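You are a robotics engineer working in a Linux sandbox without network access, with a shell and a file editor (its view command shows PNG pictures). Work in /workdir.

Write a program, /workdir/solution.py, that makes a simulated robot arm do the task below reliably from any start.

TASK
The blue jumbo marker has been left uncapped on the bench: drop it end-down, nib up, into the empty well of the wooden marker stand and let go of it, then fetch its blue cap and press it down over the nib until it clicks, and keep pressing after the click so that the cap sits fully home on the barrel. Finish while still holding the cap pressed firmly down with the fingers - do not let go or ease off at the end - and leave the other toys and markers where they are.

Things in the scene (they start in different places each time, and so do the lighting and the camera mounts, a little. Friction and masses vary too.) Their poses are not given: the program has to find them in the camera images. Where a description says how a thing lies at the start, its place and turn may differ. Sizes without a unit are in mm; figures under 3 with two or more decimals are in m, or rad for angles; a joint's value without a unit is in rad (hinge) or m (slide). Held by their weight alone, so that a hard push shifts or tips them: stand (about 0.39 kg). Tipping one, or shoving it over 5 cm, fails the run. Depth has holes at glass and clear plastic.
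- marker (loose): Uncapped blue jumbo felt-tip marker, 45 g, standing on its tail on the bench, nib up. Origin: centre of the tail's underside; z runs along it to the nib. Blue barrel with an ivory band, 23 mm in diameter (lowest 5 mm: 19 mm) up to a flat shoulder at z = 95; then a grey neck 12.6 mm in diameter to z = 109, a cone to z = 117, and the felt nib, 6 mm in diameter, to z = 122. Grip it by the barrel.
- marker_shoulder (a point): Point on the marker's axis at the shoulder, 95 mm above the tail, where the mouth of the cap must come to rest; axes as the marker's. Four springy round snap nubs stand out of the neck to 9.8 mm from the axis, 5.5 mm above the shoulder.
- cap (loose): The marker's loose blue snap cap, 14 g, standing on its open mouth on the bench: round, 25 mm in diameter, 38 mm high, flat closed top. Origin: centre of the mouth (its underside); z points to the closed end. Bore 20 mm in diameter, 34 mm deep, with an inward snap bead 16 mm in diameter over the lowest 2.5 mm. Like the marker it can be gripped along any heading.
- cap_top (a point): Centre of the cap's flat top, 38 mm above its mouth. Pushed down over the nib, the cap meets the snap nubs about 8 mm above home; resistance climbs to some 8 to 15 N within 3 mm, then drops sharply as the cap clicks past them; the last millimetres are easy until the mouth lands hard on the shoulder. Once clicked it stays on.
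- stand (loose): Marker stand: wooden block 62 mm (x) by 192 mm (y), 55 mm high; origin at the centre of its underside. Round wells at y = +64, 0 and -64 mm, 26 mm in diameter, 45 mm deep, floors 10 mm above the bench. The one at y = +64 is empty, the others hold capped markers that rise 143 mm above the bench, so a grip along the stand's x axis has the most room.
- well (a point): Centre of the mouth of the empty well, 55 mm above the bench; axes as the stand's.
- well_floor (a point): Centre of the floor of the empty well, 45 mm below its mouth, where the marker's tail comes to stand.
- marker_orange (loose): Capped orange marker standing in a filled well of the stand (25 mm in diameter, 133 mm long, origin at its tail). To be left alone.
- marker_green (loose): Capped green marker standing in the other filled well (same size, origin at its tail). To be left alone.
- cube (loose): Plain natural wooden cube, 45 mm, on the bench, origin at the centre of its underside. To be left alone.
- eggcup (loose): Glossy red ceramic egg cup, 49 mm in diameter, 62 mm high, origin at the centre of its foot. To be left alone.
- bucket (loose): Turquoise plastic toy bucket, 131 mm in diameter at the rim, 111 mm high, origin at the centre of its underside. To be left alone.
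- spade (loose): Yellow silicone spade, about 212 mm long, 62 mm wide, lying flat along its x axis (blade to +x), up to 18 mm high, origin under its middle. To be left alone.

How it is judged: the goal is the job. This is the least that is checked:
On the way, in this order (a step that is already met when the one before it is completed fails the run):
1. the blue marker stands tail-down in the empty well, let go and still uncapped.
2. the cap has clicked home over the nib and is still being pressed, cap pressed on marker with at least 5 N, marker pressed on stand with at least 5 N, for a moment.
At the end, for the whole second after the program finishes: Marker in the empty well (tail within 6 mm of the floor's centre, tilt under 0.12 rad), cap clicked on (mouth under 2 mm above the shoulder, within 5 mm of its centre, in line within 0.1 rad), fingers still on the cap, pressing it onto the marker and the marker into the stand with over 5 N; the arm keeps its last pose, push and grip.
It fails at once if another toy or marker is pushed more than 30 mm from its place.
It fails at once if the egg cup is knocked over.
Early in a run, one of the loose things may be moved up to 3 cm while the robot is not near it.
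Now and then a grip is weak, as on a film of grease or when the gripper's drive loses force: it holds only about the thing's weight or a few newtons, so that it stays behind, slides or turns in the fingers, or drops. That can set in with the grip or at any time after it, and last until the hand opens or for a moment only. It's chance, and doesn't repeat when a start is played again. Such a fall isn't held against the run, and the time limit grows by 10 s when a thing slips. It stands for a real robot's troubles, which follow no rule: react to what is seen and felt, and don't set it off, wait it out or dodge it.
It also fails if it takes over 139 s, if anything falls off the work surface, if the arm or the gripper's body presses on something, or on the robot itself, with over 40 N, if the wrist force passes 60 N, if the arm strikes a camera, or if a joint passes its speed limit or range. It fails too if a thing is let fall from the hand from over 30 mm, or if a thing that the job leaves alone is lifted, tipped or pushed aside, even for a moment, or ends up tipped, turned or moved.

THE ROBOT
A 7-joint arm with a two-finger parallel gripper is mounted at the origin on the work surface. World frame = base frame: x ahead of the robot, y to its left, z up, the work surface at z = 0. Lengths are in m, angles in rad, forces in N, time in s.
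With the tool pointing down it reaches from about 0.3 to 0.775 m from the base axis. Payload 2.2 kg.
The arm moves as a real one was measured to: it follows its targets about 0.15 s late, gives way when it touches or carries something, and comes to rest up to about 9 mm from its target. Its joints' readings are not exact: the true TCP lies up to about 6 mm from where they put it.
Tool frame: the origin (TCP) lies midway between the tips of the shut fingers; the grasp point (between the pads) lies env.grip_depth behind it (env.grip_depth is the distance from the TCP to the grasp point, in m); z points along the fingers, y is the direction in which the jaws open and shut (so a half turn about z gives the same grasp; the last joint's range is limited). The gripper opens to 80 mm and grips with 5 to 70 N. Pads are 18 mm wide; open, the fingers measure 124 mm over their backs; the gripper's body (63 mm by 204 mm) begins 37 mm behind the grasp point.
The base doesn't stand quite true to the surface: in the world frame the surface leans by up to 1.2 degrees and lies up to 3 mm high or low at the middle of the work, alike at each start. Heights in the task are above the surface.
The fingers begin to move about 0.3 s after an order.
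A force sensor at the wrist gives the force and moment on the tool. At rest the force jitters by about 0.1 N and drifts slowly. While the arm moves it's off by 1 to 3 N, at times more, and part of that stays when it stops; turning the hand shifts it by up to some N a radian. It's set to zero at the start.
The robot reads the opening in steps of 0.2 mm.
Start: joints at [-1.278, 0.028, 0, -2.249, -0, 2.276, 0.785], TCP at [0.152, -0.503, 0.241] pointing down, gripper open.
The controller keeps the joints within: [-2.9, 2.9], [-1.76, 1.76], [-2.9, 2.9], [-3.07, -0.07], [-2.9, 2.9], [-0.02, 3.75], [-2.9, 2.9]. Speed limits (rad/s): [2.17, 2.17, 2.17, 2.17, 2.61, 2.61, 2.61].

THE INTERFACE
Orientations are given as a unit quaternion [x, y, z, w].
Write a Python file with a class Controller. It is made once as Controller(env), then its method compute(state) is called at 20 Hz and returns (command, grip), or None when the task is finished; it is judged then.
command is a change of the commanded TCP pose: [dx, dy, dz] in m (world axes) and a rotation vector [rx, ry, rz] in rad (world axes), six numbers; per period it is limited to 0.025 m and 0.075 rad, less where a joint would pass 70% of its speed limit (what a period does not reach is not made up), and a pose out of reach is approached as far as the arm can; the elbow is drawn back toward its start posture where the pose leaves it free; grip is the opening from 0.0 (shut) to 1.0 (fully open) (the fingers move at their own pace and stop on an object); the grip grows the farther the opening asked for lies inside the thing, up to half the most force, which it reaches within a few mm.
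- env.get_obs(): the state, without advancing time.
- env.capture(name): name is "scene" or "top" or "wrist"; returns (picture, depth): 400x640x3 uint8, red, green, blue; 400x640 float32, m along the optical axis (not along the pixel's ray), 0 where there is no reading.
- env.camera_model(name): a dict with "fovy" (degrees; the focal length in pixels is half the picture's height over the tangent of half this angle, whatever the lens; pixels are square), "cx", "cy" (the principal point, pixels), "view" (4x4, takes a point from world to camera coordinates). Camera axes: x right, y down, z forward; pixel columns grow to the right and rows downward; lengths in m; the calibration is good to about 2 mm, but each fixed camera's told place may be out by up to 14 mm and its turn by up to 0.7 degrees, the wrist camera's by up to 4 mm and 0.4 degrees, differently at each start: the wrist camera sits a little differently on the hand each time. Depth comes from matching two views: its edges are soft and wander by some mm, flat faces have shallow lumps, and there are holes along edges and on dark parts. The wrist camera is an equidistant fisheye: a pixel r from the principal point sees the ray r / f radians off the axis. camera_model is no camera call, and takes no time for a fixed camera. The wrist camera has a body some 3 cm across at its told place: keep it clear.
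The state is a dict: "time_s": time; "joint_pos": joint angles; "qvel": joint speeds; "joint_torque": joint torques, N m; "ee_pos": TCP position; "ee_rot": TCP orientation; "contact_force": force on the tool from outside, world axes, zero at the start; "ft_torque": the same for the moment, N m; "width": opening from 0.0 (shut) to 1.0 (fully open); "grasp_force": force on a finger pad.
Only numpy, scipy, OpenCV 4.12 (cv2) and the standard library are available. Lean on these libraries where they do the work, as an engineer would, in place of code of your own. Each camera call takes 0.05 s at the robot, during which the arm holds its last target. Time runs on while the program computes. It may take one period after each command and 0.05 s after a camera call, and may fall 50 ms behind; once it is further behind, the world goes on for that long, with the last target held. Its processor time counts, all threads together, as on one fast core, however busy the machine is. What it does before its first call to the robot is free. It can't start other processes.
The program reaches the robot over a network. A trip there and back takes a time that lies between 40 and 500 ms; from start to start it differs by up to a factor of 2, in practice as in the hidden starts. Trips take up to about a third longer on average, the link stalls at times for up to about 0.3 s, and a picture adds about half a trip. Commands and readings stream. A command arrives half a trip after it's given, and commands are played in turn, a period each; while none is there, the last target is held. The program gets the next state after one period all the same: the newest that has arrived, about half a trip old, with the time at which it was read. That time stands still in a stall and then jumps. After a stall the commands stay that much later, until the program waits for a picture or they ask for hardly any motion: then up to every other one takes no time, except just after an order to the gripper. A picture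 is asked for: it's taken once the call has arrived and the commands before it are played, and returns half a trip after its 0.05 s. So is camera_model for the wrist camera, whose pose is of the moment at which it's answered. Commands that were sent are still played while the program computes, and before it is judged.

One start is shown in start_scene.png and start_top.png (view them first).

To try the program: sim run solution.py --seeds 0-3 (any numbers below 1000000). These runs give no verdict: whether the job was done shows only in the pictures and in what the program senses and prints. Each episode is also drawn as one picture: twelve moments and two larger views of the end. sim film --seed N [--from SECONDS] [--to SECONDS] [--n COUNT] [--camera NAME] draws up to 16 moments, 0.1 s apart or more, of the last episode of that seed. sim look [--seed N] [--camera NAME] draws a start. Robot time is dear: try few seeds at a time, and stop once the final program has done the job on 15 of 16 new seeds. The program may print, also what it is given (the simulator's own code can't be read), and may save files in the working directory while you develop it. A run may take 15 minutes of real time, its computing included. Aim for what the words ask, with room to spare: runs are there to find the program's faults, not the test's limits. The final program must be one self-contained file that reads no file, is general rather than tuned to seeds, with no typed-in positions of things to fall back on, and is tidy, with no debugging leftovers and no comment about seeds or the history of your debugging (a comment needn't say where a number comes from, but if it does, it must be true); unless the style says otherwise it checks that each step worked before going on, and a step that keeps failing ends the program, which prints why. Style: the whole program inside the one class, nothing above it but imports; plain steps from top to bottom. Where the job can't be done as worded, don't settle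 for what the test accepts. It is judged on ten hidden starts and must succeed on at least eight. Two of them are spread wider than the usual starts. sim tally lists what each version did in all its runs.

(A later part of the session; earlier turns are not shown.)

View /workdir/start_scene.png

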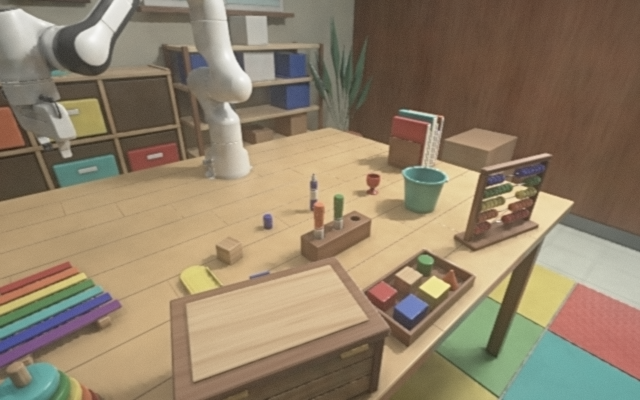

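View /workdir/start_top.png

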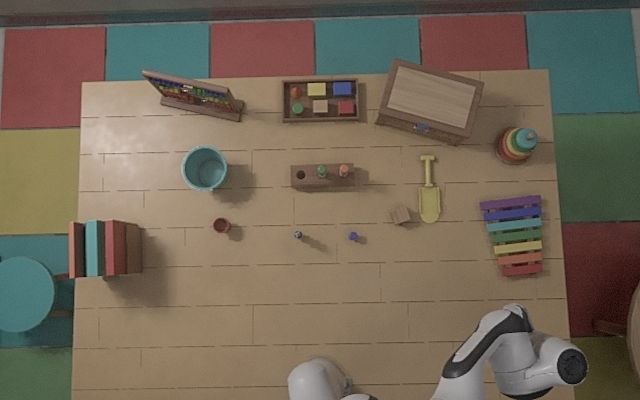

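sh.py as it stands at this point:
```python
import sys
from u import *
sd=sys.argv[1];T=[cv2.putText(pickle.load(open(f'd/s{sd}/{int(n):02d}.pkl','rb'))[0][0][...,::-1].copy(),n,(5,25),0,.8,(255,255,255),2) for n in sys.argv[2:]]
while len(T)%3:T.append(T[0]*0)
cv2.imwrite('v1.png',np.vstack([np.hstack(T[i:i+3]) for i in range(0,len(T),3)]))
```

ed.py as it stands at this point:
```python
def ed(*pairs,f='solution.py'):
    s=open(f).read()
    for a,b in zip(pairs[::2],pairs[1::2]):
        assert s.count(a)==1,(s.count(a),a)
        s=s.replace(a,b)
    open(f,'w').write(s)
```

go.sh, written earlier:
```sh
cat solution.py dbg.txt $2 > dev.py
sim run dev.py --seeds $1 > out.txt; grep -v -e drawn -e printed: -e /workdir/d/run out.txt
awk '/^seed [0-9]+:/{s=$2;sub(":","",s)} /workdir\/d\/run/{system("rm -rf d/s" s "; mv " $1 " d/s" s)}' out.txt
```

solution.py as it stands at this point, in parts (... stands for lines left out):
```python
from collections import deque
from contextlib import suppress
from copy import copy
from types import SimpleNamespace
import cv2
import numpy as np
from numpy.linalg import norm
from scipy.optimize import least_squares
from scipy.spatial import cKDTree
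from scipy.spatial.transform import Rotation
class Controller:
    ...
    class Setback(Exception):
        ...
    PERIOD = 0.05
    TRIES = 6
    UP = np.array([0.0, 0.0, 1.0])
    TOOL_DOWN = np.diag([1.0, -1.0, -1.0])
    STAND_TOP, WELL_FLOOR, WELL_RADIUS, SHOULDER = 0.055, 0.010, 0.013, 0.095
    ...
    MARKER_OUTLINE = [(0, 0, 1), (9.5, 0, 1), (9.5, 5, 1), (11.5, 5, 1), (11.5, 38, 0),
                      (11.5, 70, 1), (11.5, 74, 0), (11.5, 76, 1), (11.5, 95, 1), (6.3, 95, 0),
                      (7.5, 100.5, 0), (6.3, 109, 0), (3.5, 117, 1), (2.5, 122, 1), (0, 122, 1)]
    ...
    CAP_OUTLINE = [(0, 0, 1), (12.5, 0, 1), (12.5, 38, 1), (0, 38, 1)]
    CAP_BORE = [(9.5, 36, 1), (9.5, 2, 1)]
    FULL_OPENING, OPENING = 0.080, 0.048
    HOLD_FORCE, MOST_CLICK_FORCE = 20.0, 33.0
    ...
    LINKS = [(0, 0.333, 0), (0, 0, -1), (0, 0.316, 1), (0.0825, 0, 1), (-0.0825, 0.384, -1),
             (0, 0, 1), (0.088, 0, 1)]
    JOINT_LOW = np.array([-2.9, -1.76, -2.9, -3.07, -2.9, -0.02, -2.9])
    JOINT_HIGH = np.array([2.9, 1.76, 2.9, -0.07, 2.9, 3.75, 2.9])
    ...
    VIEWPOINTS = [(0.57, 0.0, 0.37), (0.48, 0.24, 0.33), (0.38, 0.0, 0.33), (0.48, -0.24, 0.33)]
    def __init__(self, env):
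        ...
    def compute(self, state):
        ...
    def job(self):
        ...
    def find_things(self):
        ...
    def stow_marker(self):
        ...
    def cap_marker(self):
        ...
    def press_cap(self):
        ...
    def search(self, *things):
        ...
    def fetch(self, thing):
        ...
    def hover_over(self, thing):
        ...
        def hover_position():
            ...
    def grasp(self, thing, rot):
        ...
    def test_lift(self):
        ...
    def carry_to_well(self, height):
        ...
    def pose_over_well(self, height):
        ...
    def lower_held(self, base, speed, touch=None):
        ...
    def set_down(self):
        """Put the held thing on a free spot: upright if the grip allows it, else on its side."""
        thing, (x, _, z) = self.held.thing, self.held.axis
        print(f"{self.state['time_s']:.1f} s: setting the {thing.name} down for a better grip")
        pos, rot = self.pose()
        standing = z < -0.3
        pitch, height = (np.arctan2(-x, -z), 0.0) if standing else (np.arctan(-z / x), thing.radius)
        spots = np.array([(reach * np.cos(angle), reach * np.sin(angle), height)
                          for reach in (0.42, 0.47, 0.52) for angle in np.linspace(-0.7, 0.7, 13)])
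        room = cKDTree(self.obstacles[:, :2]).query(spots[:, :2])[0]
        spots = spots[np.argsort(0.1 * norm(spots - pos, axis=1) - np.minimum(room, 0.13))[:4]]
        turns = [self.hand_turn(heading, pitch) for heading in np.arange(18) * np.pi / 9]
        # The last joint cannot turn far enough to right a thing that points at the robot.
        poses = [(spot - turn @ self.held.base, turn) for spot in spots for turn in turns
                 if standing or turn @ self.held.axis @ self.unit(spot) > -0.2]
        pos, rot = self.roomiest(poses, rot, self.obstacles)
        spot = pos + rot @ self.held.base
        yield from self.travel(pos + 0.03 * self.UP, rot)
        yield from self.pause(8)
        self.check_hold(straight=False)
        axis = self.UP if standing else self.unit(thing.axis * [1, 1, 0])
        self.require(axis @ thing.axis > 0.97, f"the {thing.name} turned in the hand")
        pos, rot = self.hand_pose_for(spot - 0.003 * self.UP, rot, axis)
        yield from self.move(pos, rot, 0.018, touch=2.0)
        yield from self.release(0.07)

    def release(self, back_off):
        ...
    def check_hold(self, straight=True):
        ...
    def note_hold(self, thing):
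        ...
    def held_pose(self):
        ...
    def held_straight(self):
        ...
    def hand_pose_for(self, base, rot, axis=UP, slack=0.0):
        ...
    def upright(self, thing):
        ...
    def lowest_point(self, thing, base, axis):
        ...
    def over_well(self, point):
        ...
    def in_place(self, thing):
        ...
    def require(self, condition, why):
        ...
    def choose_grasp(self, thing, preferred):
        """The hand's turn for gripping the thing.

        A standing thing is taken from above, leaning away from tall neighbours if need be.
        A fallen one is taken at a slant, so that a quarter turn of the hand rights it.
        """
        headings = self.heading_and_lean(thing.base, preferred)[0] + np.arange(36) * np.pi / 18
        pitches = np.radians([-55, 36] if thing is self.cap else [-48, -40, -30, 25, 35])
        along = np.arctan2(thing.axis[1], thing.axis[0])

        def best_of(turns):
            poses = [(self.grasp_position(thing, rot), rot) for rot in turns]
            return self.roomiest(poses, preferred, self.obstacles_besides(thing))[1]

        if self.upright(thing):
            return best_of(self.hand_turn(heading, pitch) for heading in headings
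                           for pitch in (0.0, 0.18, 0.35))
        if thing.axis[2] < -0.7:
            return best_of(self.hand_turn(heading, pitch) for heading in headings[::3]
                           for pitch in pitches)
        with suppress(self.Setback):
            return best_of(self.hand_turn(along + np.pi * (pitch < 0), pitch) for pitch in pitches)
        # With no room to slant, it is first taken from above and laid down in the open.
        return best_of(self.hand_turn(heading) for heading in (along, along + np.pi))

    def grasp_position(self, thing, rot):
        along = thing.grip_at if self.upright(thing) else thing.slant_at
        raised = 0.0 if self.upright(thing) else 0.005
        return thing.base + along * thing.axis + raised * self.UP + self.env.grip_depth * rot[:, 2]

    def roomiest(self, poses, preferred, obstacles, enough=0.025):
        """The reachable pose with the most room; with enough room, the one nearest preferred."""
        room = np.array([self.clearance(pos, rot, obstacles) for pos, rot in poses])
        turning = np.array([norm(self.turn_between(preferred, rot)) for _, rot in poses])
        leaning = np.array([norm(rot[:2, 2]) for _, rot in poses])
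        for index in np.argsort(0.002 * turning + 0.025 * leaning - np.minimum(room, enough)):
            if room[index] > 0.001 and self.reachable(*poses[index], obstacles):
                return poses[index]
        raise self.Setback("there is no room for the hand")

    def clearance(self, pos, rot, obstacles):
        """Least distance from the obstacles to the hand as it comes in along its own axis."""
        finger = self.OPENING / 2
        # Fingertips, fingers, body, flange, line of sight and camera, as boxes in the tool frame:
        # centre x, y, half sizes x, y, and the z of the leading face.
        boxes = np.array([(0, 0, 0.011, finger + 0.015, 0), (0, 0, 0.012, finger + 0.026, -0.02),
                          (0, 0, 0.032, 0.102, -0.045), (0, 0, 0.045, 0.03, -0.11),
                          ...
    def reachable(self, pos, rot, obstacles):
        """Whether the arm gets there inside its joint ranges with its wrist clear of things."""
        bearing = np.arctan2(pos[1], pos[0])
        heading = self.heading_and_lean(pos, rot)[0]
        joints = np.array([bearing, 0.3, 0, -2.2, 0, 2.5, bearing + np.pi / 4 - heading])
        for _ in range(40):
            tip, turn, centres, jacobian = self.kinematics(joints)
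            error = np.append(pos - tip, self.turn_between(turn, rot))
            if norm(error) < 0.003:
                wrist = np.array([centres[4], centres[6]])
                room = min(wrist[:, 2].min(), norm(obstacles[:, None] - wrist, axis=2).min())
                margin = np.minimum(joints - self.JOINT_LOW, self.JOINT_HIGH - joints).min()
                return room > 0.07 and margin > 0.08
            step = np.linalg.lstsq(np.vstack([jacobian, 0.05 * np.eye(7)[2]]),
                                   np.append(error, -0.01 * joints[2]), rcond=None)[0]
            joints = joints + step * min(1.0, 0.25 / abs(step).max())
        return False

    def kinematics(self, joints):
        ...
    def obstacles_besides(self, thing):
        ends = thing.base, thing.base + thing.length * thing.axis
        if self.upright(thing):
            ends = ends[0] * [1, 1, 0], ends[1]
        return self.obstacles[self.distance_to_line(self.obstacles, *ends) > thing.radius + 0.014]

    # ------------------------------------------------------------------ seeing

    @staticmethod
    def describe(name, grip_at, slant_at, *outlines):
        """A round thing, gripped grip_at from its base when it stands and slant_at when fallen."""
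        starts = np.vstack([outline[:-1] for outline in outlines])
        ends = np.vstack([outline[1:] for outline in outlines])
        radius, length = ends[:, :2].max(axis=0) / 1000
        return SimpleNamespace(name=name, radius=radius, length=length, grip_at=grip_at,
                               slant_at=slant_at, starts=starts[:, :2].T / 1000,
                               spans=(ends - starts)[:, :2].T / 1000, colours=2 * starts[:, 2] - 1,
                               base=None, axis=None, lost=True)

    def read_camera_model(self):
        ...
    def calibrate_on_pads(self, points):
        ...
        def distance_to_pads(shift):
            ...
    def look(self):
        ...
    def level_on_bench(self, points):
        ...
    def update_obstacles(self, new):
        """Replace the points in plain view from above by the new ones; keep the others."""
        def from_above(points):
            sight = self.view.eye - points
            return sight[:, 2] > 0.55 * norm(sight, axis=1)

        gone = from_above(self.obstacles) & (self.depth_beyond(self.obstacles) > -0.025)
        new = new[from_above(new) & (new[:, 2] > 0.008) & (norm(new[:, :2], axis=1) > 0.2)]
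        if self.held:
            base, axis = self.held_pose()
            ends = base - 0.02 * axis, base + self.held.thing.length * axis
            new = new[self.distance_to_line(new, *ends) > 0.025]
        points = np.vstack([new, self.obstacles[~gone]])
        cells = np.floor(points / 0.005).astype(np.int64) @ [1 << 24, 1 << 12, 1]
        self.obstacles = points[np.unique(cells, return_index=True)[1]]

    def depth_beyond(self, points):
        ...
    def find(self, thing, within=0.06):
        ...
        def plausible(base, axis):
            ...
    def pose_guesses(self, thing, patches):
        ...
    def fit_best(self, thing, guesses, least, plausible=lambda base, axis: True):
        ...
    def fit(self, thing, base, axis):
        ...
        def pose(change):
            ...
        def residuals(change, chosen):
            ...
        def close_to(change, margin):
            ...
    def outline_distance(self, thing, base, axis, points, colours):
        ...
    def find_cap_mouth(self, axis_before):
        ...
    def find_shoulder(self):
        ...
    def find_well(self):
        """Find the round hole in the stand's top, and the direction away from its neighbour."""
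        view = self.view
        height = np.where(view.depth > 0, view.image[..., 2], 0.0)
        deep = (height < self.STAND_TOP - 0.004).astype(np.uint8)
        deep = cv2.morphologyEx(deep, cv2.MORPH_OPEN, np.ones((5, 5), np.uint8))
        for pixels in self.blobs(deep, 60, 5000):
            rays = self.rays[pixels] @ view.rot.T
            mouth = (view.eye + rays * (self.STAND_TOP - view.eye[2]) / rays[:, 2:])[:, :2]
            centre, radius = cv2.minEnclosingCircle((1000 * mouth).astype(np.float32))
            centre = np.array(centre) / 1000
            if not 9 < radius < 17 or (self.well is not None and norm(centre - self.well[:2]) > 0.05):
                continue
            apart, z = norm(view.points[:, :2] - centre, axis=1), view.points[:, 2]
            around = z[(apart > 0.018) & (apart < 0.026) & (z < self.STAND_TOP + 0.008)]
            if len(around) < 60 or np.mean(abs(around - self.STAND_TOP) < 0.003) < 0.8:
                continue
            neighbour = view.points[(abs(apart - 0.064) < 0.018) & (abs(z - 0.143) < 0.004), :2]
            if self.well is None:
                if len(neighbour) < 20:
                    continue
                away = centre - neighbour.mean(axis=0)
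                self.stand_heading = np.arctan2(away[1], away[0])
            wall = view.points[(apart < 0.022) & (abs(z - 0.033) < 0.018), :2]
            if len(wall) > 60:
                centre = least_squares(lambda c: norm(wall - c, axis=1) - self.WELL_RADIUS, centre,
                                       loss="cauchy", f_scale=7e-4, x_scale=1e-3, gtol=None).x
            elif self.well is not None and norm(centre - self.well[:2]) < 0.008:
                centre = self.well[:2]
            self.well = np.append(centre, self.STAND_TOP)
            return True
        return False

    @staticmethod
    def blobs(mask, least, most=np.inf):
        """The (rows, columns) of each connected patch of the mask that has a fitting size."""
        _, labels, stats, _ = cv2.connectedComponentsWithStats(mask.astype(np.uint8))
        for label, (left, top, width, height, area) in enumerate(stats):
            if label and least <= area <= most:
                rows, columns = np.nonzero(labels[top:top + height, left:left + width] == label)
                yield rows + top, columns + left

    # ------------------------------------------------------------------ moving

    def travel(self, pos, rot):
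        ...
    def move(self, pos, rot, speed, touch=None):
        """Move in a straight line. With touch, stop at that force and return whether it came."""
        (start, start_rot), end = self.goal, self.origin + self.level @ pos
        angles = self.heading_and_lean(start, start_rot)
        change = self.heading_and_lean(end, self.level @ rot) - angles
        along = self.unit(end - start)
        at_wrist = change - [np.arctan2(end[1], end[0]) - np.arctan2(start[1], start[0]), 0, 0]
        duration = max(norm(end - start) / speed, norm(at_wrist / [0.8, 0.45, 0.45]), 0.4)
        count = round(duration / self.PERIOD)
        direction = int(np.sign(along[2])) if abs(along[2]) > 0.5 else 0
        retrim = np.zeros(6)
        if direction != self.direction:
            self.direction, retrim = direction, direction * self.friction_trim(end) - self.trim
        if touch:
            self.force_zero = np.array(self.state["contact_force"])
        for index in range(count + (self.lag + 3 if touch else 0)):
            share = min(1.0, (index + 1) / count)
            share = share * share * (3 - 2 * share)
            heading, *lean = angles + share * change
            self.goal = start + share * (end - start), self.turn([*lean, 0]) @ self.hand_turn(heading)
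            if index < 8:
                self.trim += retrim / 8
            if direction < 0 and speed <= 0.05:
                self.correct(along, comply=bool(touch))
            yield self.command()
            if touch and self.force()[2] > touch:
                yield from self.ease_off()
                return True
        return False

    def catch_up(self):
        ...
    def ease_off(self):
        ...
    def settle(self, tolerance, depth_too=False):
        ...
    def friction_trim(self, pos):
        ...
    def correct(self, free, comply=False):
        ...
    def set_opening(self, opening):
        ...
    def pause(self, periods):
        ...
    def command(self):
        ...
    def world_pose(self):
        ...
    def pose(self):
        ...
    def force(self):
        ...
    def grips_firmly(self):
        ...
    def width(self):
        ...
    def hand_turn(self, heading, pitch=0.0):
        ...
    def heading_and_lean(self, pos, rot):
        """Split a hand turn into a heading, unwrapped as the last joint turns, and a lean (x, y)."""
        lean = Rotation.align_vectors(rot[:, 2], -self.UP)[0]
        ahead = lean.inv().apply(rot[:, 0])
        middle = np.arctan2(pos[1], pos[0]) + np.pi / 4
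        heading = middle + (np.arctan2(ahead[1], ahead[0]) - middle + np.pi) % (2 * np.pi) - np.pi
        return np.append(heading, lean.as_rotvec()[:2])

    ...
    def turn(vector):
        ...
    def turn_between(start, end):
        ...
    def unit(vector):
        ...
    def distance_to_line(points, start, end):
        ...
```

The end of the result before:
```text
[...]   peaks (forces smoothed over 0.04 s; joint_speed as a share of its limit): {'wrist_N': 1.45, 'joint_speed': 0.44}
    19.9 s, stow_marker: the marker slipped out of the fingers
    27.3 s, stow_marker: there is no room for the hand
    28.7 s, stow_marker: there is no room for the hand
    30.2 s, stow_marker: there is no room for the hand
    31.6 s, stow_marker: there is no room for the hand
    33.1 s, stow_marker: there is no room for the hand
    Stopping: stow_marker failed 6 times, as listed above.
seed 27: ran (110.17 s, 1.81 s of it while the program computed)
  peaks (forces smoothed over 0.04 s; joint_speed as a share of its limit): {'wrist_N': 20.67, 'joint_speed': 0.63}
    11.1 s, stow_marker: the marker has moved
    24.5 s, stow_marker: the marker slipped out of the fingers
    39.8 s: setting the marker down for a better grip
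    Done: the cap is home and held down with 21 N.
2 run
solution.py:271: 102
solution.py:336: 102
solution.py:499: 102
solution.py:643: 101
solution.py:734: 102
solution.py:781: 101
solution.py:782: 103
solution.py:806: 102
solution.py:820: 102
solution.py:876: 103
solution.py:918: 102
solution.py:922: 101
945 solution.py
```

```bash
cd /workdir; awk '$1>45&&$1<78' d/s24/log | tr -s ' '|cut -c1-130; echo; awk '$1>62' d/s25/log | tr -s ' '|cut -c1-130; tail -32 d/s25/trace | awk 'NR%4==0' | cut -c1-100; echo; awk '$1>19&&$1<30' d/s26/log | tr -s ' '|cut -c1-130; python3 sh.py 26 1 5 6; cp $(grep 'seed 25 drawn' out.txt | awk '{print $NF}') v0.png 2>/dev/null || cp $(ls -t pics/film_*_25.png|head -1) v0.png
```

View /workdir/v0.png

View /workdir/v1.png

```text
46.7 look 12 tcp [571.6 128.7 196.2] lag 11 q [ 0.3 0.2 -0.1 -2.1 -0. 2.4 -0.8]
46.7 cap True [0.0, 0.18, 0.17, 0.97, 0.87, 0.97, 0.85] [521.1 214.7 12.4] [27.9 96. 0.4]
46.7 room 6.6 [73.8 0. 0. ] 11103
49.3 look 13 tcp [528.8 236.1 109.7] lag 11 q [ 0.5 0.4 -0.1 -2.2 -0. 2.6 -0.1]
49.3 cap True [1.0, 0.96, 0.77, 0.93, 0.83] [522.4 219.9 12.5] [23.9 97.1 0.3]
49.3 room 4.9 [76.2 0. 0. ] 11312
52.1 look 14 tcp [529. 242.2 45.4] lag 11 q [ 0.5 0.5 -0. -2.1 -0. 2.7 -0.1]
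52.1 cap True [1.0, 0.92, 0.74, 0.91, 0.8] [521. 220.1 12.4] [25. 96.8 0.6]
56.0 held [-22.3 -0.2 -3.5] [100. -0.6 -1.3] w 24.5 gf 34.8
57.4 look 15 tcp [527.5 241.9 16. ] lag 11 q [ 0.5 0.6 -0. -2.1 -0. 2.7 -0.1]
57.4 cap True [1.0] [521.4 219.9 20. ] [26.6 96.4 -1.3]
57.4 held [-22.9 -0.2 -3.9] [100. 1. 0.5] w 24.5 gf 34.8
57.4 room 48.7 [80. 0.3 -0.1] 11299
61.1 look 16 tcp [399.3 166.4 33.6] lag 11 q [ 0.4 0.3 -0. -2.6 -0. 3. -0.2]
61.1 cap True [1.0] [394.8 143.9 37.5] [19.6 98.1 -0.3]
61.1 held [-23. -0.2 -3.9] [100. 0.5 0.4] w 24.5 gf 34.8
65.8 room 48.8 [78.7 0. 0. ] 11368
67.2 look 17 tcp [398. 165.5 113.3] lag 11 q [ 0.4 0.1 -0. -2.7 -0. 2.7 -0.2]
67.2 cap True [1.0, 0.98, 0.75, 0.98, 0.81] [397.2 143.1 12.4] [19. 98.2 0.2]
67.2 room 42.1 [79.1 0. 0. ] 11698
69.9 look 18 tcp [403.5 165.3 43.9] lag 11 q [ 0.4 0.3 -0. -2.6 -0. 2.9 -0.2]
69.9 cap True [1.0, 0.77, 0.72, 0.95, 0.78] [396.4 143.8 12.4] [20. 98. 0.5]
74.1 held [-22. -0.5 -3.7] [100. 0.6 -0.6] w 24.5 gf 35.0
75.5 look 19 tcp [401. 165.3 15.5] lag 11 q [ 0.4 0.4 -0. -2.6 -0. 3. -0.2]
75.5 cap True [1.0] [397. 143.6 19.4] [18.3 98.3 -0.7]
75.5 held [-22. 0.3 -3.7] [100. -1.2 0.4] w 24.5 gf 35.0
75.5 room 43.0 [80. 0.2 -0. ] 11724
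77.0 look 20 tcp [397.6 165.3 36.2] lag 11 q [ 0.4 0.3 -0. -2.6 -0. 3. -0.2]
77.0 cap True [1.0] [393.7 143.6 40. ] [17.7 98.4 -0.6]
77.0 held [-22. 0.3 -3.7] [100. -1.4 0.3] w 24.5 gf 35.0

62.8 look 15 tcp [515.3 70.9 193.7] lag 12 q [ 0.3 0.1 -0.2 -2.4 -0. 2.5 -0.1]
62.8 cap True [0.0, 0.93, 0.88, 0.92, 0.99] [341. 321.2 13.2] [-75.9 65.1 -2.8]
62.8 room 118.7 [-40.6 23.4 27.3] 10678
67.8 look 16 tcp [385. 284.5 113.4] lag 12 q [ 0.4 0.3 0.1 -2.3 0.7 2.2 1.4]
67.8 cap True [1.0, 0.83, 0.8, 0.81, 1.0] [321.1 346.5 12.9] [ 73.9 -67.3 -0.8]
67.8 room 120.5 [-42.3 24.2 26.6] 10678
72.8 look 17 tcp [350.1 322.3 39.1] lag 12 q [ 0.3 0.5 0.3 -2.3 0.8 2.5 1.4]
72.8 cap True [1.0, 0.8, 0.62, 0.69, 1.0] [318.6 347.1 12.6] [ 75. -66.1 -0.4]
76.8 held [-14.4 1.6 8.2] [ 81. -1.8 -58.5] w 24.3 gf 35.0
78.3 look 18 tcp [332.4 336.1 15.3] lag 12 q [ 0.3 0.5 0.4 -2.3 0.8 2.6 1.4]
78.3 cap True [0.99] [318.9 347.3 16.2] [ 73.5 -67.8 2.2]
78.3 held [-14.8 1. 9.4] [ 80.1 -0.1 -59.9] w 24.3 gf 35.0
78.3 room 29.5 [260. -52.4 9.2] 10678
89.1 look 19 tcp [399.9 333.2 64.6] lag 12 q [ 0.9 0.8 -0. -1.7 -0.4 1.6 -2.7]
89.1 cap True [1.0] [400.3 335.7 47.2] [-4.4 -5.4 99.8]
89.1 held [-15. 0.4 9.2] [ 80.9 0.9 -58.8] w 24.3 gf 35.0
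84.15 [366.2 335.7 137.6] err [-4.7  0.6  0.5] [  33.4 -253.3 -682.6] trim [ 0. -0.  0. -0. -0.  0.]
84.95 [375.9 334.9 136.4] err [-5.2  0.5 -0.7] [  66.8 -326.6 -546.8] trim [ 0. -0.  0. -0. -0.  0.]
85.75 [384.5 333.9 135.3] err [-5.2 -0.  -1.8] [  79.4 -300.  -368.6] trim [ 0. -0.  0. -0. -0.  0.]
86.54 [391.1 333.2 134.4] err [-4.8 -0.4 -2.7] [  66.  -171.8 -183. ] trim [ 0. -0.  0. -0. -0.  0.]
87.35 [395.1 332.9 134.2] err [-3.2 -0.5 -2.8] [ 37.4 -13.5 -25.7] trim [  2.7   2.3  -1.7  10.1 -12
88.15 [396.6 329.9  82.6] err [-2.4 -3.5 11.8] [18.2  6.8 -0.7] trim [  3.1   2.6  -2.   11.6 -13.8 
89.67 [400.  333.3  64.5] err [0.1 0.1 0. ] [ 8.1 -6.8  0.2] trim [  3.    2.6  -2.   11.6 -13.8   0
90.47 [401.4 335.8  59.5] err [1.8 2.5 7.1] [ 47.5 -37.1  -5.3] trim [  1.8   1.2  -2.    6.7 -13.6 

20.9 look 5 tcp [654. 107.7 215.2] lag 11 q [ 0.1 0.4 0.1 -1.8 -0.1 2.3 -0.5]
20.9 marker False [0.12, 0.78, 0.97]
23.7 look 6 tcp [568.9 -2. 369.2] lag 11 q [ 0.1 -0.1 -0.1 -2.2 -0. 2.2 0.8]
23.7 marker True [0.57, 0.35, 0.95, 0.76] [503.8 32.4 11.1] [31. 95.1 0.1]
27.3 look 7 tcp [525.4 96.3 108.6] lag 11 q [ 0.1 0.3 0. -2.3 -0. 2.6 -0.5]
27.3 marker True [0.96, 0.76, 0.95] [501.5 38.4 11.3] [30.6 95.2 -0.1]
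28.7 look 8 tcp [524.4 101.2 108.8] lag 11 q [ 0.2 0.3 0. -2.3 -0. 2.6 -0.5]
28.7 marker True [0.96, 0.76, 0.96] [501.3 38.3 11.3] [30.5 95.2 -0. ]
```

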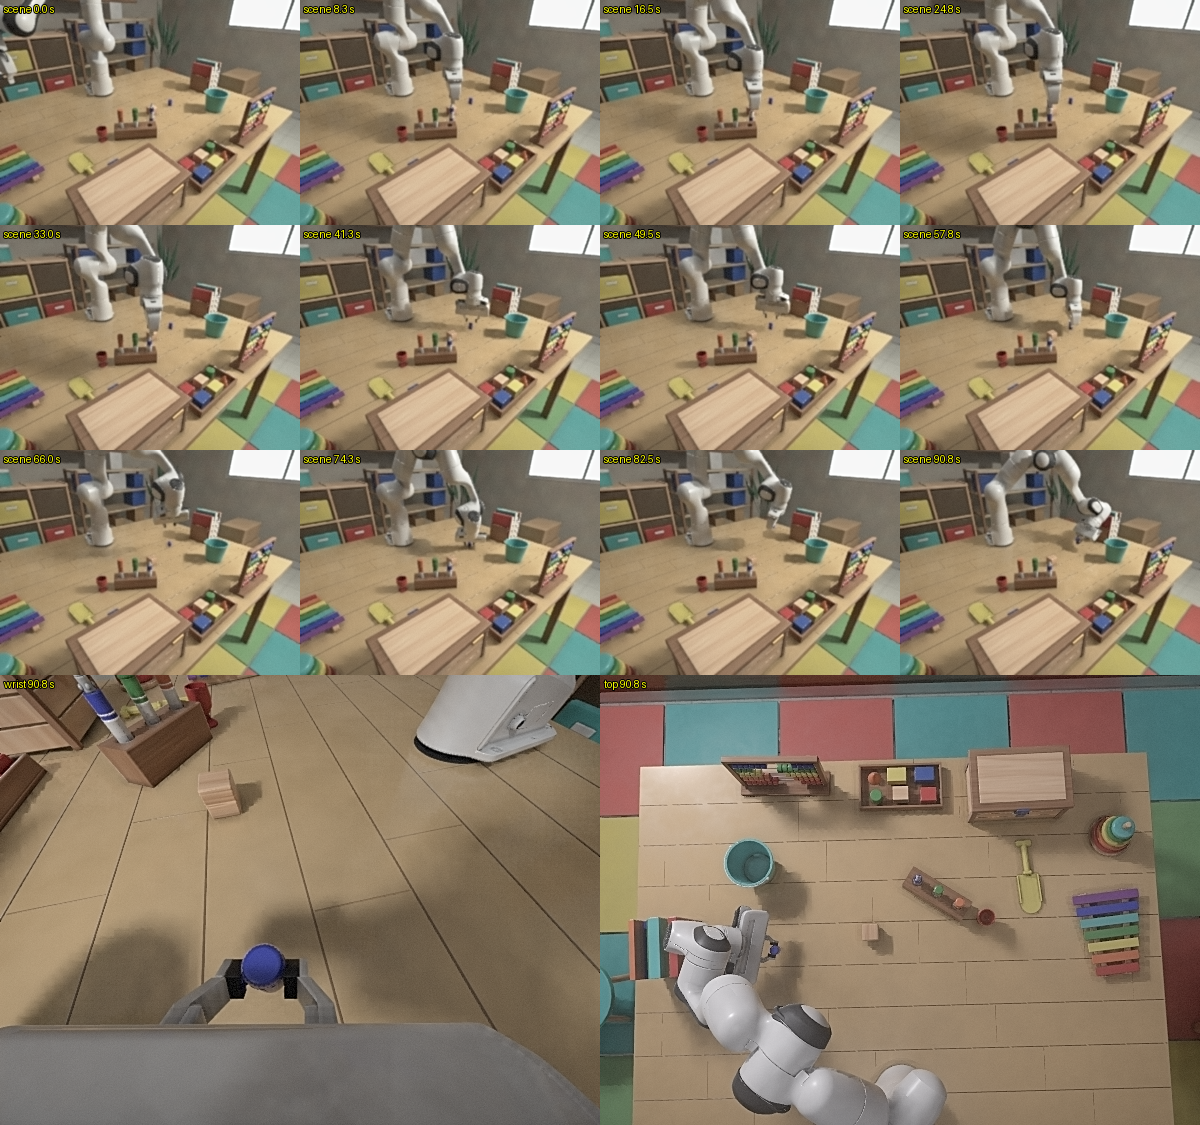

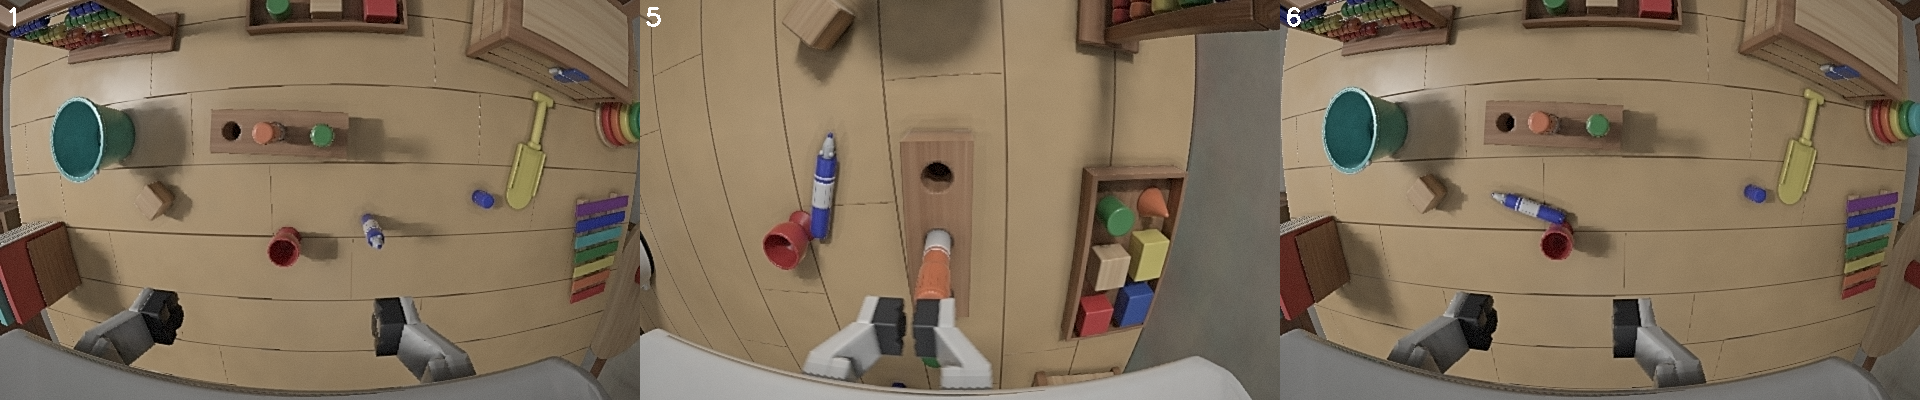

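```bash
cd /workdir; python3 - <<'E'
from ed import ed
s=open('solution.py').read()
def between(a,b): return s[s.index(a):s.index(b)]
ed(between("        pitches = np.radians","    def grasp_position"),
'''
        def best_of(turns):
            poses = [(self.grasp_position(thing, rot), rot) for rot in turns]
            return self.roomiest(poses, preferred, self.obstacles_besides(thing))[1]

        if self.upright(thing):
            return best_of(self.hand_turn(heading, pitch) for heading in headings
                           for pitch in (0.0, 0.18, 0.35))
        if thing.axis[2] < -0.7:
            return best_of(rot for side in headings[::3] for rot in self.slanted_turns(thing, side))
        along = self.bearing(thing.axis)
        with suppress(self.Setback):
            return best_of(self.slanted_turns(thing, along))
        # With no room to slant, it is first taken from above and laid down in the open.
        return best_of(self.hand_turn(heading) for heading in (along, along + np.pi))

    def slanted_turns(self, thing, side):
        """Hand turns that lean toward the given bearing, with the camera above or below."""
        pitches = np.radians([-55, 36] if thing is self.cap else [-48, -40, -30, 25, 35])
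        return [self.hand_turn(side + np.pi * (pitch < 0), pitch) for pitch in pitches]

    def can_be_righted(self, thing, base, axis):
        """Whether the thing, if it lay like this, could be gripped at a slant."""
        if axis @ self.unit(base) < -0.2:  # The last joint does not turn far enough.
            return False
        lying = copy(thing)
        lying.base, lying.axis = base, axis
        return any(self.clearance(self.grasp_position(lying, rot), rot, self.obstacles) > 0.015
                   and self.reachable(self.grasp_position(lying, rot), rot, self.obstacles)
                   for rot in self.slanted_turns(thing, self.bearing(axis))[::-1])

''',
between("        # The last joint cannot turn","        pos, rot = self.roomiest(poses, rot, self"),
"""        poses = [(spot - turn @ self.held.base, turn) for spot in spots for turn in turns
                 if standing or self.can_be_righted(thing, spot, turn @ self.held.axis)]
""",
"(0.42, 0.47, 0.52) for angle in np.linspace(-0.7, 0.7, 13)","(0.38, 0.44, 0.5) for angle in np.linspace(-0.5, 0.5, 9)",
"""        turning = np.array([norm(self.turn_between(preferred, rot)) for _, rot in poses])
        leaning = np.array([norm(rot[:2, 2]) for _, rot in poses])
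""","""        angles = np.array([self.heading_and_lean(pos, rot) for pos, rot in poses])
        turning = norm(angles - self.heading_and_lean(poses[0][0], preferred), axis=1)
        leaning = norm(angles[:, 1:], axis=1)
""",
"""        room = np.array([self.clearance(pos, rot, obstacles)""","""        self.require(poses, "there is no room for the hand")
        room = np.array([self.clearance(pos, rot, obstacles)""",
'''        """Replace the points in plain view from above by the new ones; keep the others."""
''','''        """Replace the points in plain view by the new ones; low, flat sight lines are left out."""
''',
"            return sight[:, 2] > 0.55 * norm(sight, axis=1)","            return (sight[:, 2] > 0.55 * norm(sight, axis=1)) | (self.view.eye[2] > 0.4)",
"bearing = np.arctan2(pos[1], pos[0])","bearing = self.bearing(pos)",
"""                away = centre - neighbour.mean(axis=0)
                self.stand_heading = np.arctan2(away[1], away[0])
""","""                self.stand_heading = self.bearing(centre - neighbour.mean(axis=0))
""","np.arctan2(end[1], end[0]) - np.arctan2(start[1], start[0])","self.bearing(end) - self.bearing(start)",
"middle = np.arctan2(pos[1], pos[0])","middle = self.bearing(pos)","np.arctan2(ahead[1], ahead[0])","self.bearing(ahead)",
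"""    @staticmethod
    def unit(""","""    @staticmethod
    def bearing(vector):
        return np.arctan2(vector[1], vector[0])

    @staticmethod
    def unit(""")
E
bash go.sh 24-25 dc.txt; sed -n 1,345p solution.py
```

```text
seed 24: ran (124.22 s, 1.79 s of it while the program computed)
  peaks (forces smoothed over 0.04 s; joint_speed as a share of its limit): {'wrist_N': 21.64, 'joint_speed': 0.62}
    45.5 s, cap_marker: the cap slipped out of the fingers
    57.3 s: setting the cap down for a better grip
    80.7 s: setting the cap down for a better grip
    Done: the cap is home and held down with 22 N.
seed 25: ran (105.36 s, 1.68 s of it while the program computed)
  peaks (forces smoothed over 0.04 s; joint_speed as a share of its limit): {'wrist_N': 19.28, 'joint_speed': 0.69}
    48.4 s, cap_marker: the cap slipped out of the fingers
    62.6 s: setting the cap down for a better grip
    Done: the cap is home and held down with 20 N.
2 run
from collections import deque
from contextlib import suppress
from copy import copy
from types import SimpleNamespace

import cv2
import numpy as np
from numpy.linalg import norm
from scipy.optimize import least_squares
from scipy.spatial import cKDTree
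from scipy.spatial.transform import Rotation


class Controller:
    """Stands the blue marker in the empty well, then presses its cap home.

    Everything is measured with the wrist camera. Poses are in the bench frame (the world
    frame levelled on the bench as last seen) unless they are called world or tool poses.
    Steps are generators that yield one command per period and raise Setback if a check fails.
    """

    class Setback(Exception):
        """A step did not work; the message says why."""

    PERIOD = 0.05
    TRIES = 6
    UP = np.array([0.0, 0.0, 1.0])
    TOOL_DOWN = np.diag([1.0, -1.0, -1.0])

    STAND_TOP, WELL_FLOOR, WELL_RADIUS, SHOULDER = 0.055, 0.010, 0.013, 0.095
    # Outlines in mm: (radius, height, whether the stretch up to the next point is blue).
    MARKER_OUTLINE = [(0, 0, 1), (9.5, 0, 1), (9.5, 5, 1), (11.5, 5, 1), (11.5, 38, 0),
                      (11.5, 70, 1), (11.5, 74, 0), (11.5, 76, 1), (11.5, 95, 1), (6.3, 95, 0),
                      (7.5, 100.5, 0), (6.3, 109, 0), (3.5, 117, 1), (2.5, 122, 1), (0, 122, 1)]
    # The cap is fitted as a closed cylinder with a bore wall; its open end is found afterwards.
    CAP_OUTLINE = [(0, 0, 1), (12.5, 0, 1), (12.5, 38, 1), (0, 38, 1)]
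    CAP_BORE = [(9.5, 36, 1), (9.5, 2, 1)]

    FULL_OPENING, OPENING = 0.080, 0.048
    HOLD_FORCE, MOST_CLICK_FORCE = 20.0, 33.0
    # Arm links as modified Denavit-Hartenberg rows: (a, d, alpha in quarter turns).
    LINKS = [(0, 0.333, 0), (0, 0, -1), (0, 0.316, 1), (0.0825, 0, 1), (-0.0825, 0.384, -1),
             (0, 0, 1), (0.088, 0, 1)]
    JOINT_LOW = np.array([-2.9, -1.76, -2.9, -3.07, -2.9, -0.02, -2.9])
    JOINT_HIGH = np.array([2.9, 1.76, 2.9, -0.07, 2.9, 3.75, 2.9])
    # Hand positions from which the camera overlooks the reachable part of the bench.
    VIEWPOINTS = [(0.57, 0.0, 0.37), (0.48, 0.24, 0.33), (0.38, 0.0, 0.33), (0.48, -0.24, 0.33)]

    def __init__(self, env):
        cv2.setNumThreads(1)
        self.env = env
        self.marker = self.describe("marker", 0.091, 0.066, self.MARKER_OUTLINE)
        self.cap = self.describe("cap", 0.030, 0.022, self.CAP_OUTLINE, self.CAP_BORE)
        self.well = self.stand_heading = self.held = self.view = self.camera_shift = None
        self.obstacles = np.empty((0, 3))
        self.level, self.origin = np.eye(3), np.zeros(3)
        self.state = env.get_obs()
        self.goal = self.sent = self.world_pose()
        self.past_goals = deque([self.goal] * 30, maxlen=30)
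        self.trim = np.zeros(6)
        self.direction = 0
        self.trips, self.lag = [], 12
        self.opening = self.FULL_OPENING
        self.force_zero = np.zeros(3)
        self.steps = self.job()

    def compute(self, state):
        self.state = state
        return next(self.steps, None)

    # ------------------------------------------------------------------ the job

    def job(self):
        self.read_camera_model()
        for step in (self.find_things, self.stow_marker, self.cap_marker):
            for _ in range(self.TRIES):
                try:
                    yield from step()
                    break
                except self.Setback as why:
                    print(f"{self.state['time_s']:.1f} s, {step.__name__}: {why}")
            else:
                print(f"Stopping: {step.__name__} failed {self.TRIES} times, as listed above.")
                return
        print(f"Done: the cap is home and held down with {self.force()[2]:.0f} N.")

    def find_things(self):
        yield from self.search(self.marker, self.cap)

    def stow_marker(self):
        marker = self.marker
        yield from self.fetch(marker)
        if self.held:
            yield from self.carry_to_well(self.STAND_TOP + 0.06)
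            for gap, tolerance in ((0.03, 0.0018), (0.011, 0.0012)):
                yield from self.lower_held(self.well + gap * self.UP, speed=0.02)
                yield from self.settle(tolerance)
                self.check_hold()
                self.require(self.find_well(), "the well is out of sight")
            yield from self.lower_held(self.well + 0.003 * self.UP, speed=0.008)
            floor = np.append(self.well[:2], self.WELL_FLOOR)
            yield from self.lower_held(floor, speed=0.018, touch=3.0)
            self.require(self.held_pose()[0][2] < self.WELL_FLOOR + 0.02,
                         "the marker caught on the rim of the well")
            yield from self.release(0.065)
        self.look()
        self.require(self.find(marker) and self.in_place(marker),
                     "the marker is not standing in the well")

    def cap_marker(self):
        yield from self.fetch(self.cap)
        if not self.in_place(self.cap):
            nib = self.WELL_FLOOR + self.marker.length
            yield from self.carry_to_well(nib + 0.045)
            yield from self.lower_held(self.find_shoulder() + 0.039 * self.UP, speed=0.04)
            yield from self.settle(0.0015)
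            self.check_hold()
            yield from self.lower_held(self.find_shoulder() + 0.01 * self.UP, 0.018, touch=3.0)
            self.require(self.in_place(self.cap), "the cap caught on the nib")
        yield from self.press_cap()

    def press_cap(self):
        """Build up the push until the cap is home, and confirm that by sight and by force."""
        home = np.append(self.marker.base[:2], self.WELL_FLOOR + self.SHOULDER)
        steady, slipped = 0, False
        for _ in range(round(12 / self.PERIOD)):
            push, gap = self.force()[2], self.held_pose()[0][2] - home[2]
            wanted = self.HOLD_FORCE if gap < 0.002 else self.MOST_CLICK_FORCE
            steady = steady + 1 if push > wanted - 3 else 0
            slipped = gap < -0.004
            if slipped or steady > 12:
                break
            advance = np.clip(4e-5 * (wanted - push), 0, 4e-4)
            if push > 1.5:  # Under load the hand gives way outward.
                self.trim[:2] -= 0.15 * advance * self.unit(home[:2])
            self.goal = (self.goal[0] - advance * self.level[:, 2], self.goal[1])
            self.correct(self.level[:, 2], comply=True)
            yield self.command()
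        if not slipped:
            self.look()
            seen = self.find(self.cap)
            offset = self.cap.base - home
            seated = offset[2] < 0.0015 and norm(offset[:2]) < 0.007 and self.cap.axis[2] > 0.996
            if seen and seated and self.grips_firmly() and self.force()[2] > self.HOLD_FORCE - 6:
                return
        yield from self.ease_off()
        yield from self.release(0.04)
        self.cap.base = home + 0.005 * self.UP
        raise self.Setback("the cap slid in the fingers" if slipped else "the cap is not held home")

    # ------------------------------------------------------------------ handling

    def search(self, *things):
        """Look over the bench until the things and the well have been seen."""
        for viewpoint in self.VIEWPOINTS:
            yield from self.travel(np.array(viewpoint), self.hand_turn(0.0, -0.2))
            yield from self.pause(8)
            self.look()
            things = [thing for thing in things if not self.find(thing, within=np.inf)]
            if (self.well is not None or self.find_well()) and not things:
                return
        raise self.Setback(f"cannot find the {things[0].name if things else 'empty well'}")

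    def fetch(self, thing):
        """End with the thing upright in the hand, unless it is the marker and in the well."""
        if self.held:
            pos, rot = self.pose()
            yield from self.move(pos + 0.04 * self.UP, rot, 0.06)
            yield from self.pause(8)
            self.check_hold(straight=False)
            if self.held_straight() and self.width() > 2 * thing.radius - 0.003:
                return
            yield from self.set_down()
        for _ in range(self.TRIES):
            rot = yield from self.hover_over(thing)
            if thing is self.marker and self.in_place(thing):
                return
            yield from self.grasp(thing, rot)
            if self.in_place(thing):
                return
            yield from self.test_lift()
            if self.held_straight():
                return
            yield from self.set_down()
        raise self.Setback(f"the {thing.name} will not stand upright")

    def hover_over(self, thing):
        """Stop short of the thing, turned for the grasp with the most room; return that turn."""
        self.opening = self.OPENING
        if thing.lost:
            yield from self.pause(8)
            self.look()
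            if not self.find(thing, within=0.25):
                yield from self.search(thing)
        rot = self.hand_turn(self.stand_heading)
        with suppress(self.Setback):  # A grasp that looks blocked from afar gets a closer look.
            rot = self.choose_grasp(thing, rot)

        def hover_position():
            grasp, others = self.grasp_position(thing, rot), self.obstacles_besides(thing)
            top = others[norm(others[:, :2] - grasp[:2], axis=1) < 0.08, 2].max(initial=0.0)
            return grasp + max(0.105, top + 0.03 - grasp[2]) * rot[:, 2] / rot[2, 2]

        for _ in range(3):
            pos = hover_position()
            yield from self.travel(pos, rot)
            yield from self.pause(7)
            self.look()
            self.require(self.find(thing), f"the {thing.name} is not where it was")
            before, rot = rot, self.choose_grasp(thing, rot)
            shift = norm(hover_position() - pos)
            if norm(self.turn_between(before, rot)) < 0.4 and shift < 0.04:
                if shift > 0.008 or norm(self.turn_between(before, rot)) > 0.1:
                    yield from self.move(hover_position(), rot, 0.07)
                return rot
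        raise self.Setback(f"the {thing.name} does not keep still")

    def grasp(self, thing, rot):
        short = thing.length - thing.grip_at + 0.018 if self.upright(thing) else 0.035
        yield from self.move(self.grasp_position(thing, rot) - short * rot[:, 2], rot, 0.05)
        yield from self.settle(0.003)
        self.look()
        self.require(self.find(thing, within=0.012), f"the {thing.name} has moved")
        pos = self.grasp_position(thing, rot)
        self.require(self.clearance(pos, rot, self.obstacles_besides(thing)) > 0,
                     f"something is in the way of the {thing.name}")
        touched = yield from self.move(pos, rot, 0.03, touch=6.0)
        self.require(not touched, f"the hand met something on its way to the {thing.name}")
        yield from self.settle(0.0012, depth_too=True)
        yield from self.set_opening(0.0)
        if abs(self.width() - 2 * thing.radius) > 0.004:
            yield from self.release(0.05)
            raise self.Setback(f"the fingers missed the {thing.name}")
        self.note_hold(thing)
        if self.in_place(thing):
            self.check_hold()

    def test_lift(self):
        """Lift a little, and put the thing back if it slides or the fingers lack force."""
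        thing, before = self.held.thing, self.held.base
        support = thing.base[2]
        pos, rot = self.pose()
        yield from self.move(pos + 0.01 * self.UP, rot, 0.03)
        yield from self.pause(7)
        self.check_hold(straight=False)
        if (rot @ (self.held.base - before))[2] < -0.003 or not self.grips_firmly():
            pos, rot = self.pose()
            drop = np.clip(thing.base[2] - support, 0, 0.01)
            yield from self.move(pos - drop * self.UP, rot, 0.02, touch=3.0)
            yield from self.release(0.05)
            raise self.Setback(f"the grip on the {thing.name} is too weak")
        self.obstacles = self.obstacles_besides(thing)

    def carry_to_well(self, height):
        """Bring the held thing upright over the well, its lower end at the given height."""
        thing = self.held.thing
        pos, rot = self.pose_over_well(height)
        yield from self.travel(pos, rot)
        yield from self.pause(7)
        self.check_hold()
        if thing is self.marker and not self.find_well():
            self.well = None
            yield from self.search()
            raise self.Setback("the well was not where it had been seen")
        deepest = self.WELL_FLOOR + (self.SHOULDER if thing is self.cap else 0.0)
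        pos, better = self.pose_over_well(deepest)
        if norm(self.turn_between(rot, better)) > 0.1:
            yield from self.move(pos + (height - deepest) * self.UP, better, 0.1)

    def pose_over_well(self, height):
        """If there is room: jaws across the stand, camera on the side away from the other markers."""
        turns = [self.hand_turn(self.stand_heading + angle) for angle in np.arange(36) * np.pi / 18]
        poses = [self.hand_pose_for(np.append(self.well[:2], height), rot) for rot in turns]
        others = self.obstacles[norm(self.obstacles[:, :2] - self.well[:2], axis=1) > 0.025]
        return self.roomiest(poses, turns[0], others, enough=0.008)

    def lower_held(self, base, speed, touch=None):
        # Turning the hand upsets the fine positioning, so a slight lean is left as it is.
        pos, rot = self.hand_pose_for(base, self.level.T @ self.goal[1], slack=0.035)
        yield from self.move(pos, rot, speed, touch)

    def set_down(self):
        """Put the held thing on a free spot: upright if the grip allows it, else on its side."""
        thing, (x, _, z) = self.held.thing, self.held.axis
        print(f"{self.state['time_s']:.1f} s: setting the {thing.name} down for a better grip")
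        pos, rot = self.pose()
        standing = z < -0.3
        pitch, height = (np.arctan2(-x, -z), 0.0) if standing else (np.arctan(-z / x), thing.radius)
        spots = np.array([(reach * np.cos(angle), reach * np.sin(angle), height)
                          for reach in (0.38, 0.44, 0.5) for angle in np.linspace(-0.5, 0.5, 9)])
        room = cKDTree(self.obstacles[:, :2]).query(spots[:, :2])[0]
        spots = spots[np.argsort(0.1 * norm(spots - pos, axis=1) - np.minimum(room, 0.13))[:4]]
        turns = [self.hand_turn(heading, pitch) for heading in np.arange(18) * np.pi / 9]
        poses = [(spot - turn @ self.held.base, turn) for spot in spots for turn in turns
                 if standing or self.can_be_righted(thing, spot, turn @ self.held.axis)]
        pos, rot = self.roomiest(poses, rot, self.obstacles)
        spot = pos + rot @ self.held.base
        yield from self.travel(pos + 0.03 * self.UP, rot)
        yield from self.pause(8)
        self.check_hold(straight=False)
        axis = self.UP if standing else self.unit(thing.axis * [1, 1, 0])
        self.require(axis @ thing.axis > 0.97, f"the {thing.name} turned in the hand")
        pos, rot = self.hand_pose_for(spot - 0.003 * self.UP, rot, axis)
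        yield from self.move(pos, rot, 0.018, touch=2.0)
        yield from self.release(0.07)

    def release(self, back_off):
        if self.held:
            base, axis = self.held_pose()
            self.obstacles = np.vstack([self.obstacles, base + self.held.thing.length * axis])
        self.held = None
        yield from self.set_opening(self.OPENING + 0.008)
        pos, rot = self.pose()
        yield from self.move(pos - back_off * rot[:, 2], rot, 0.08)
        yield from self.pause(6)

    def check_hold(self, straight=True):
        """Measure afresh how the held thing sits in the fingers."""
        thing = self.held.thing
        self.look()
        pos, rot = self.pose()
        base, axis = self.held_pose()
        pivot = pos - self.env.grip_depth * rot[:, 2]
        swings = [self.turn(angle * rot[:, 1]) for angle in (0, 0.3, -0.3, 0.7, -0.7, 1.2, -1.2)]
        guesses = [(pivot + swing @ (base - slide * axis - pivot), swing @ axis)
                   for swing in swings for slide in (0.0, 0.015)]
        self.require(self.fit_best(thing, guesses, 0.6), f"cannot see the {thing.name} in the hand")
        if thing is self.cap:
            self.find_cap_mouth(axis)
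        self.note_hold(thing)
        self.require(not straight or self.held_straight(), f"the {thing.name} turned in the hand")

    def note_hold(self, thing):
        pos, rot = self.pose()
        self.held = SimpleNamespace(thing=thing, base=(thing.base - pos) @ rot, axis=thing.axis @ rot)

    def held_pose(self):
        pos, rot = self.pose()
        return pos + rot @ self.held.base, rot @ self.held.axis

    def held_straight(self):
        return self.held.axis[2] < -np.cos(0.45)

    def hand_pose_for(self, base, rot, axis=UP, slack=0.0):
        """The hand pose nearest rot that gives the held thing this base and axis."""
```

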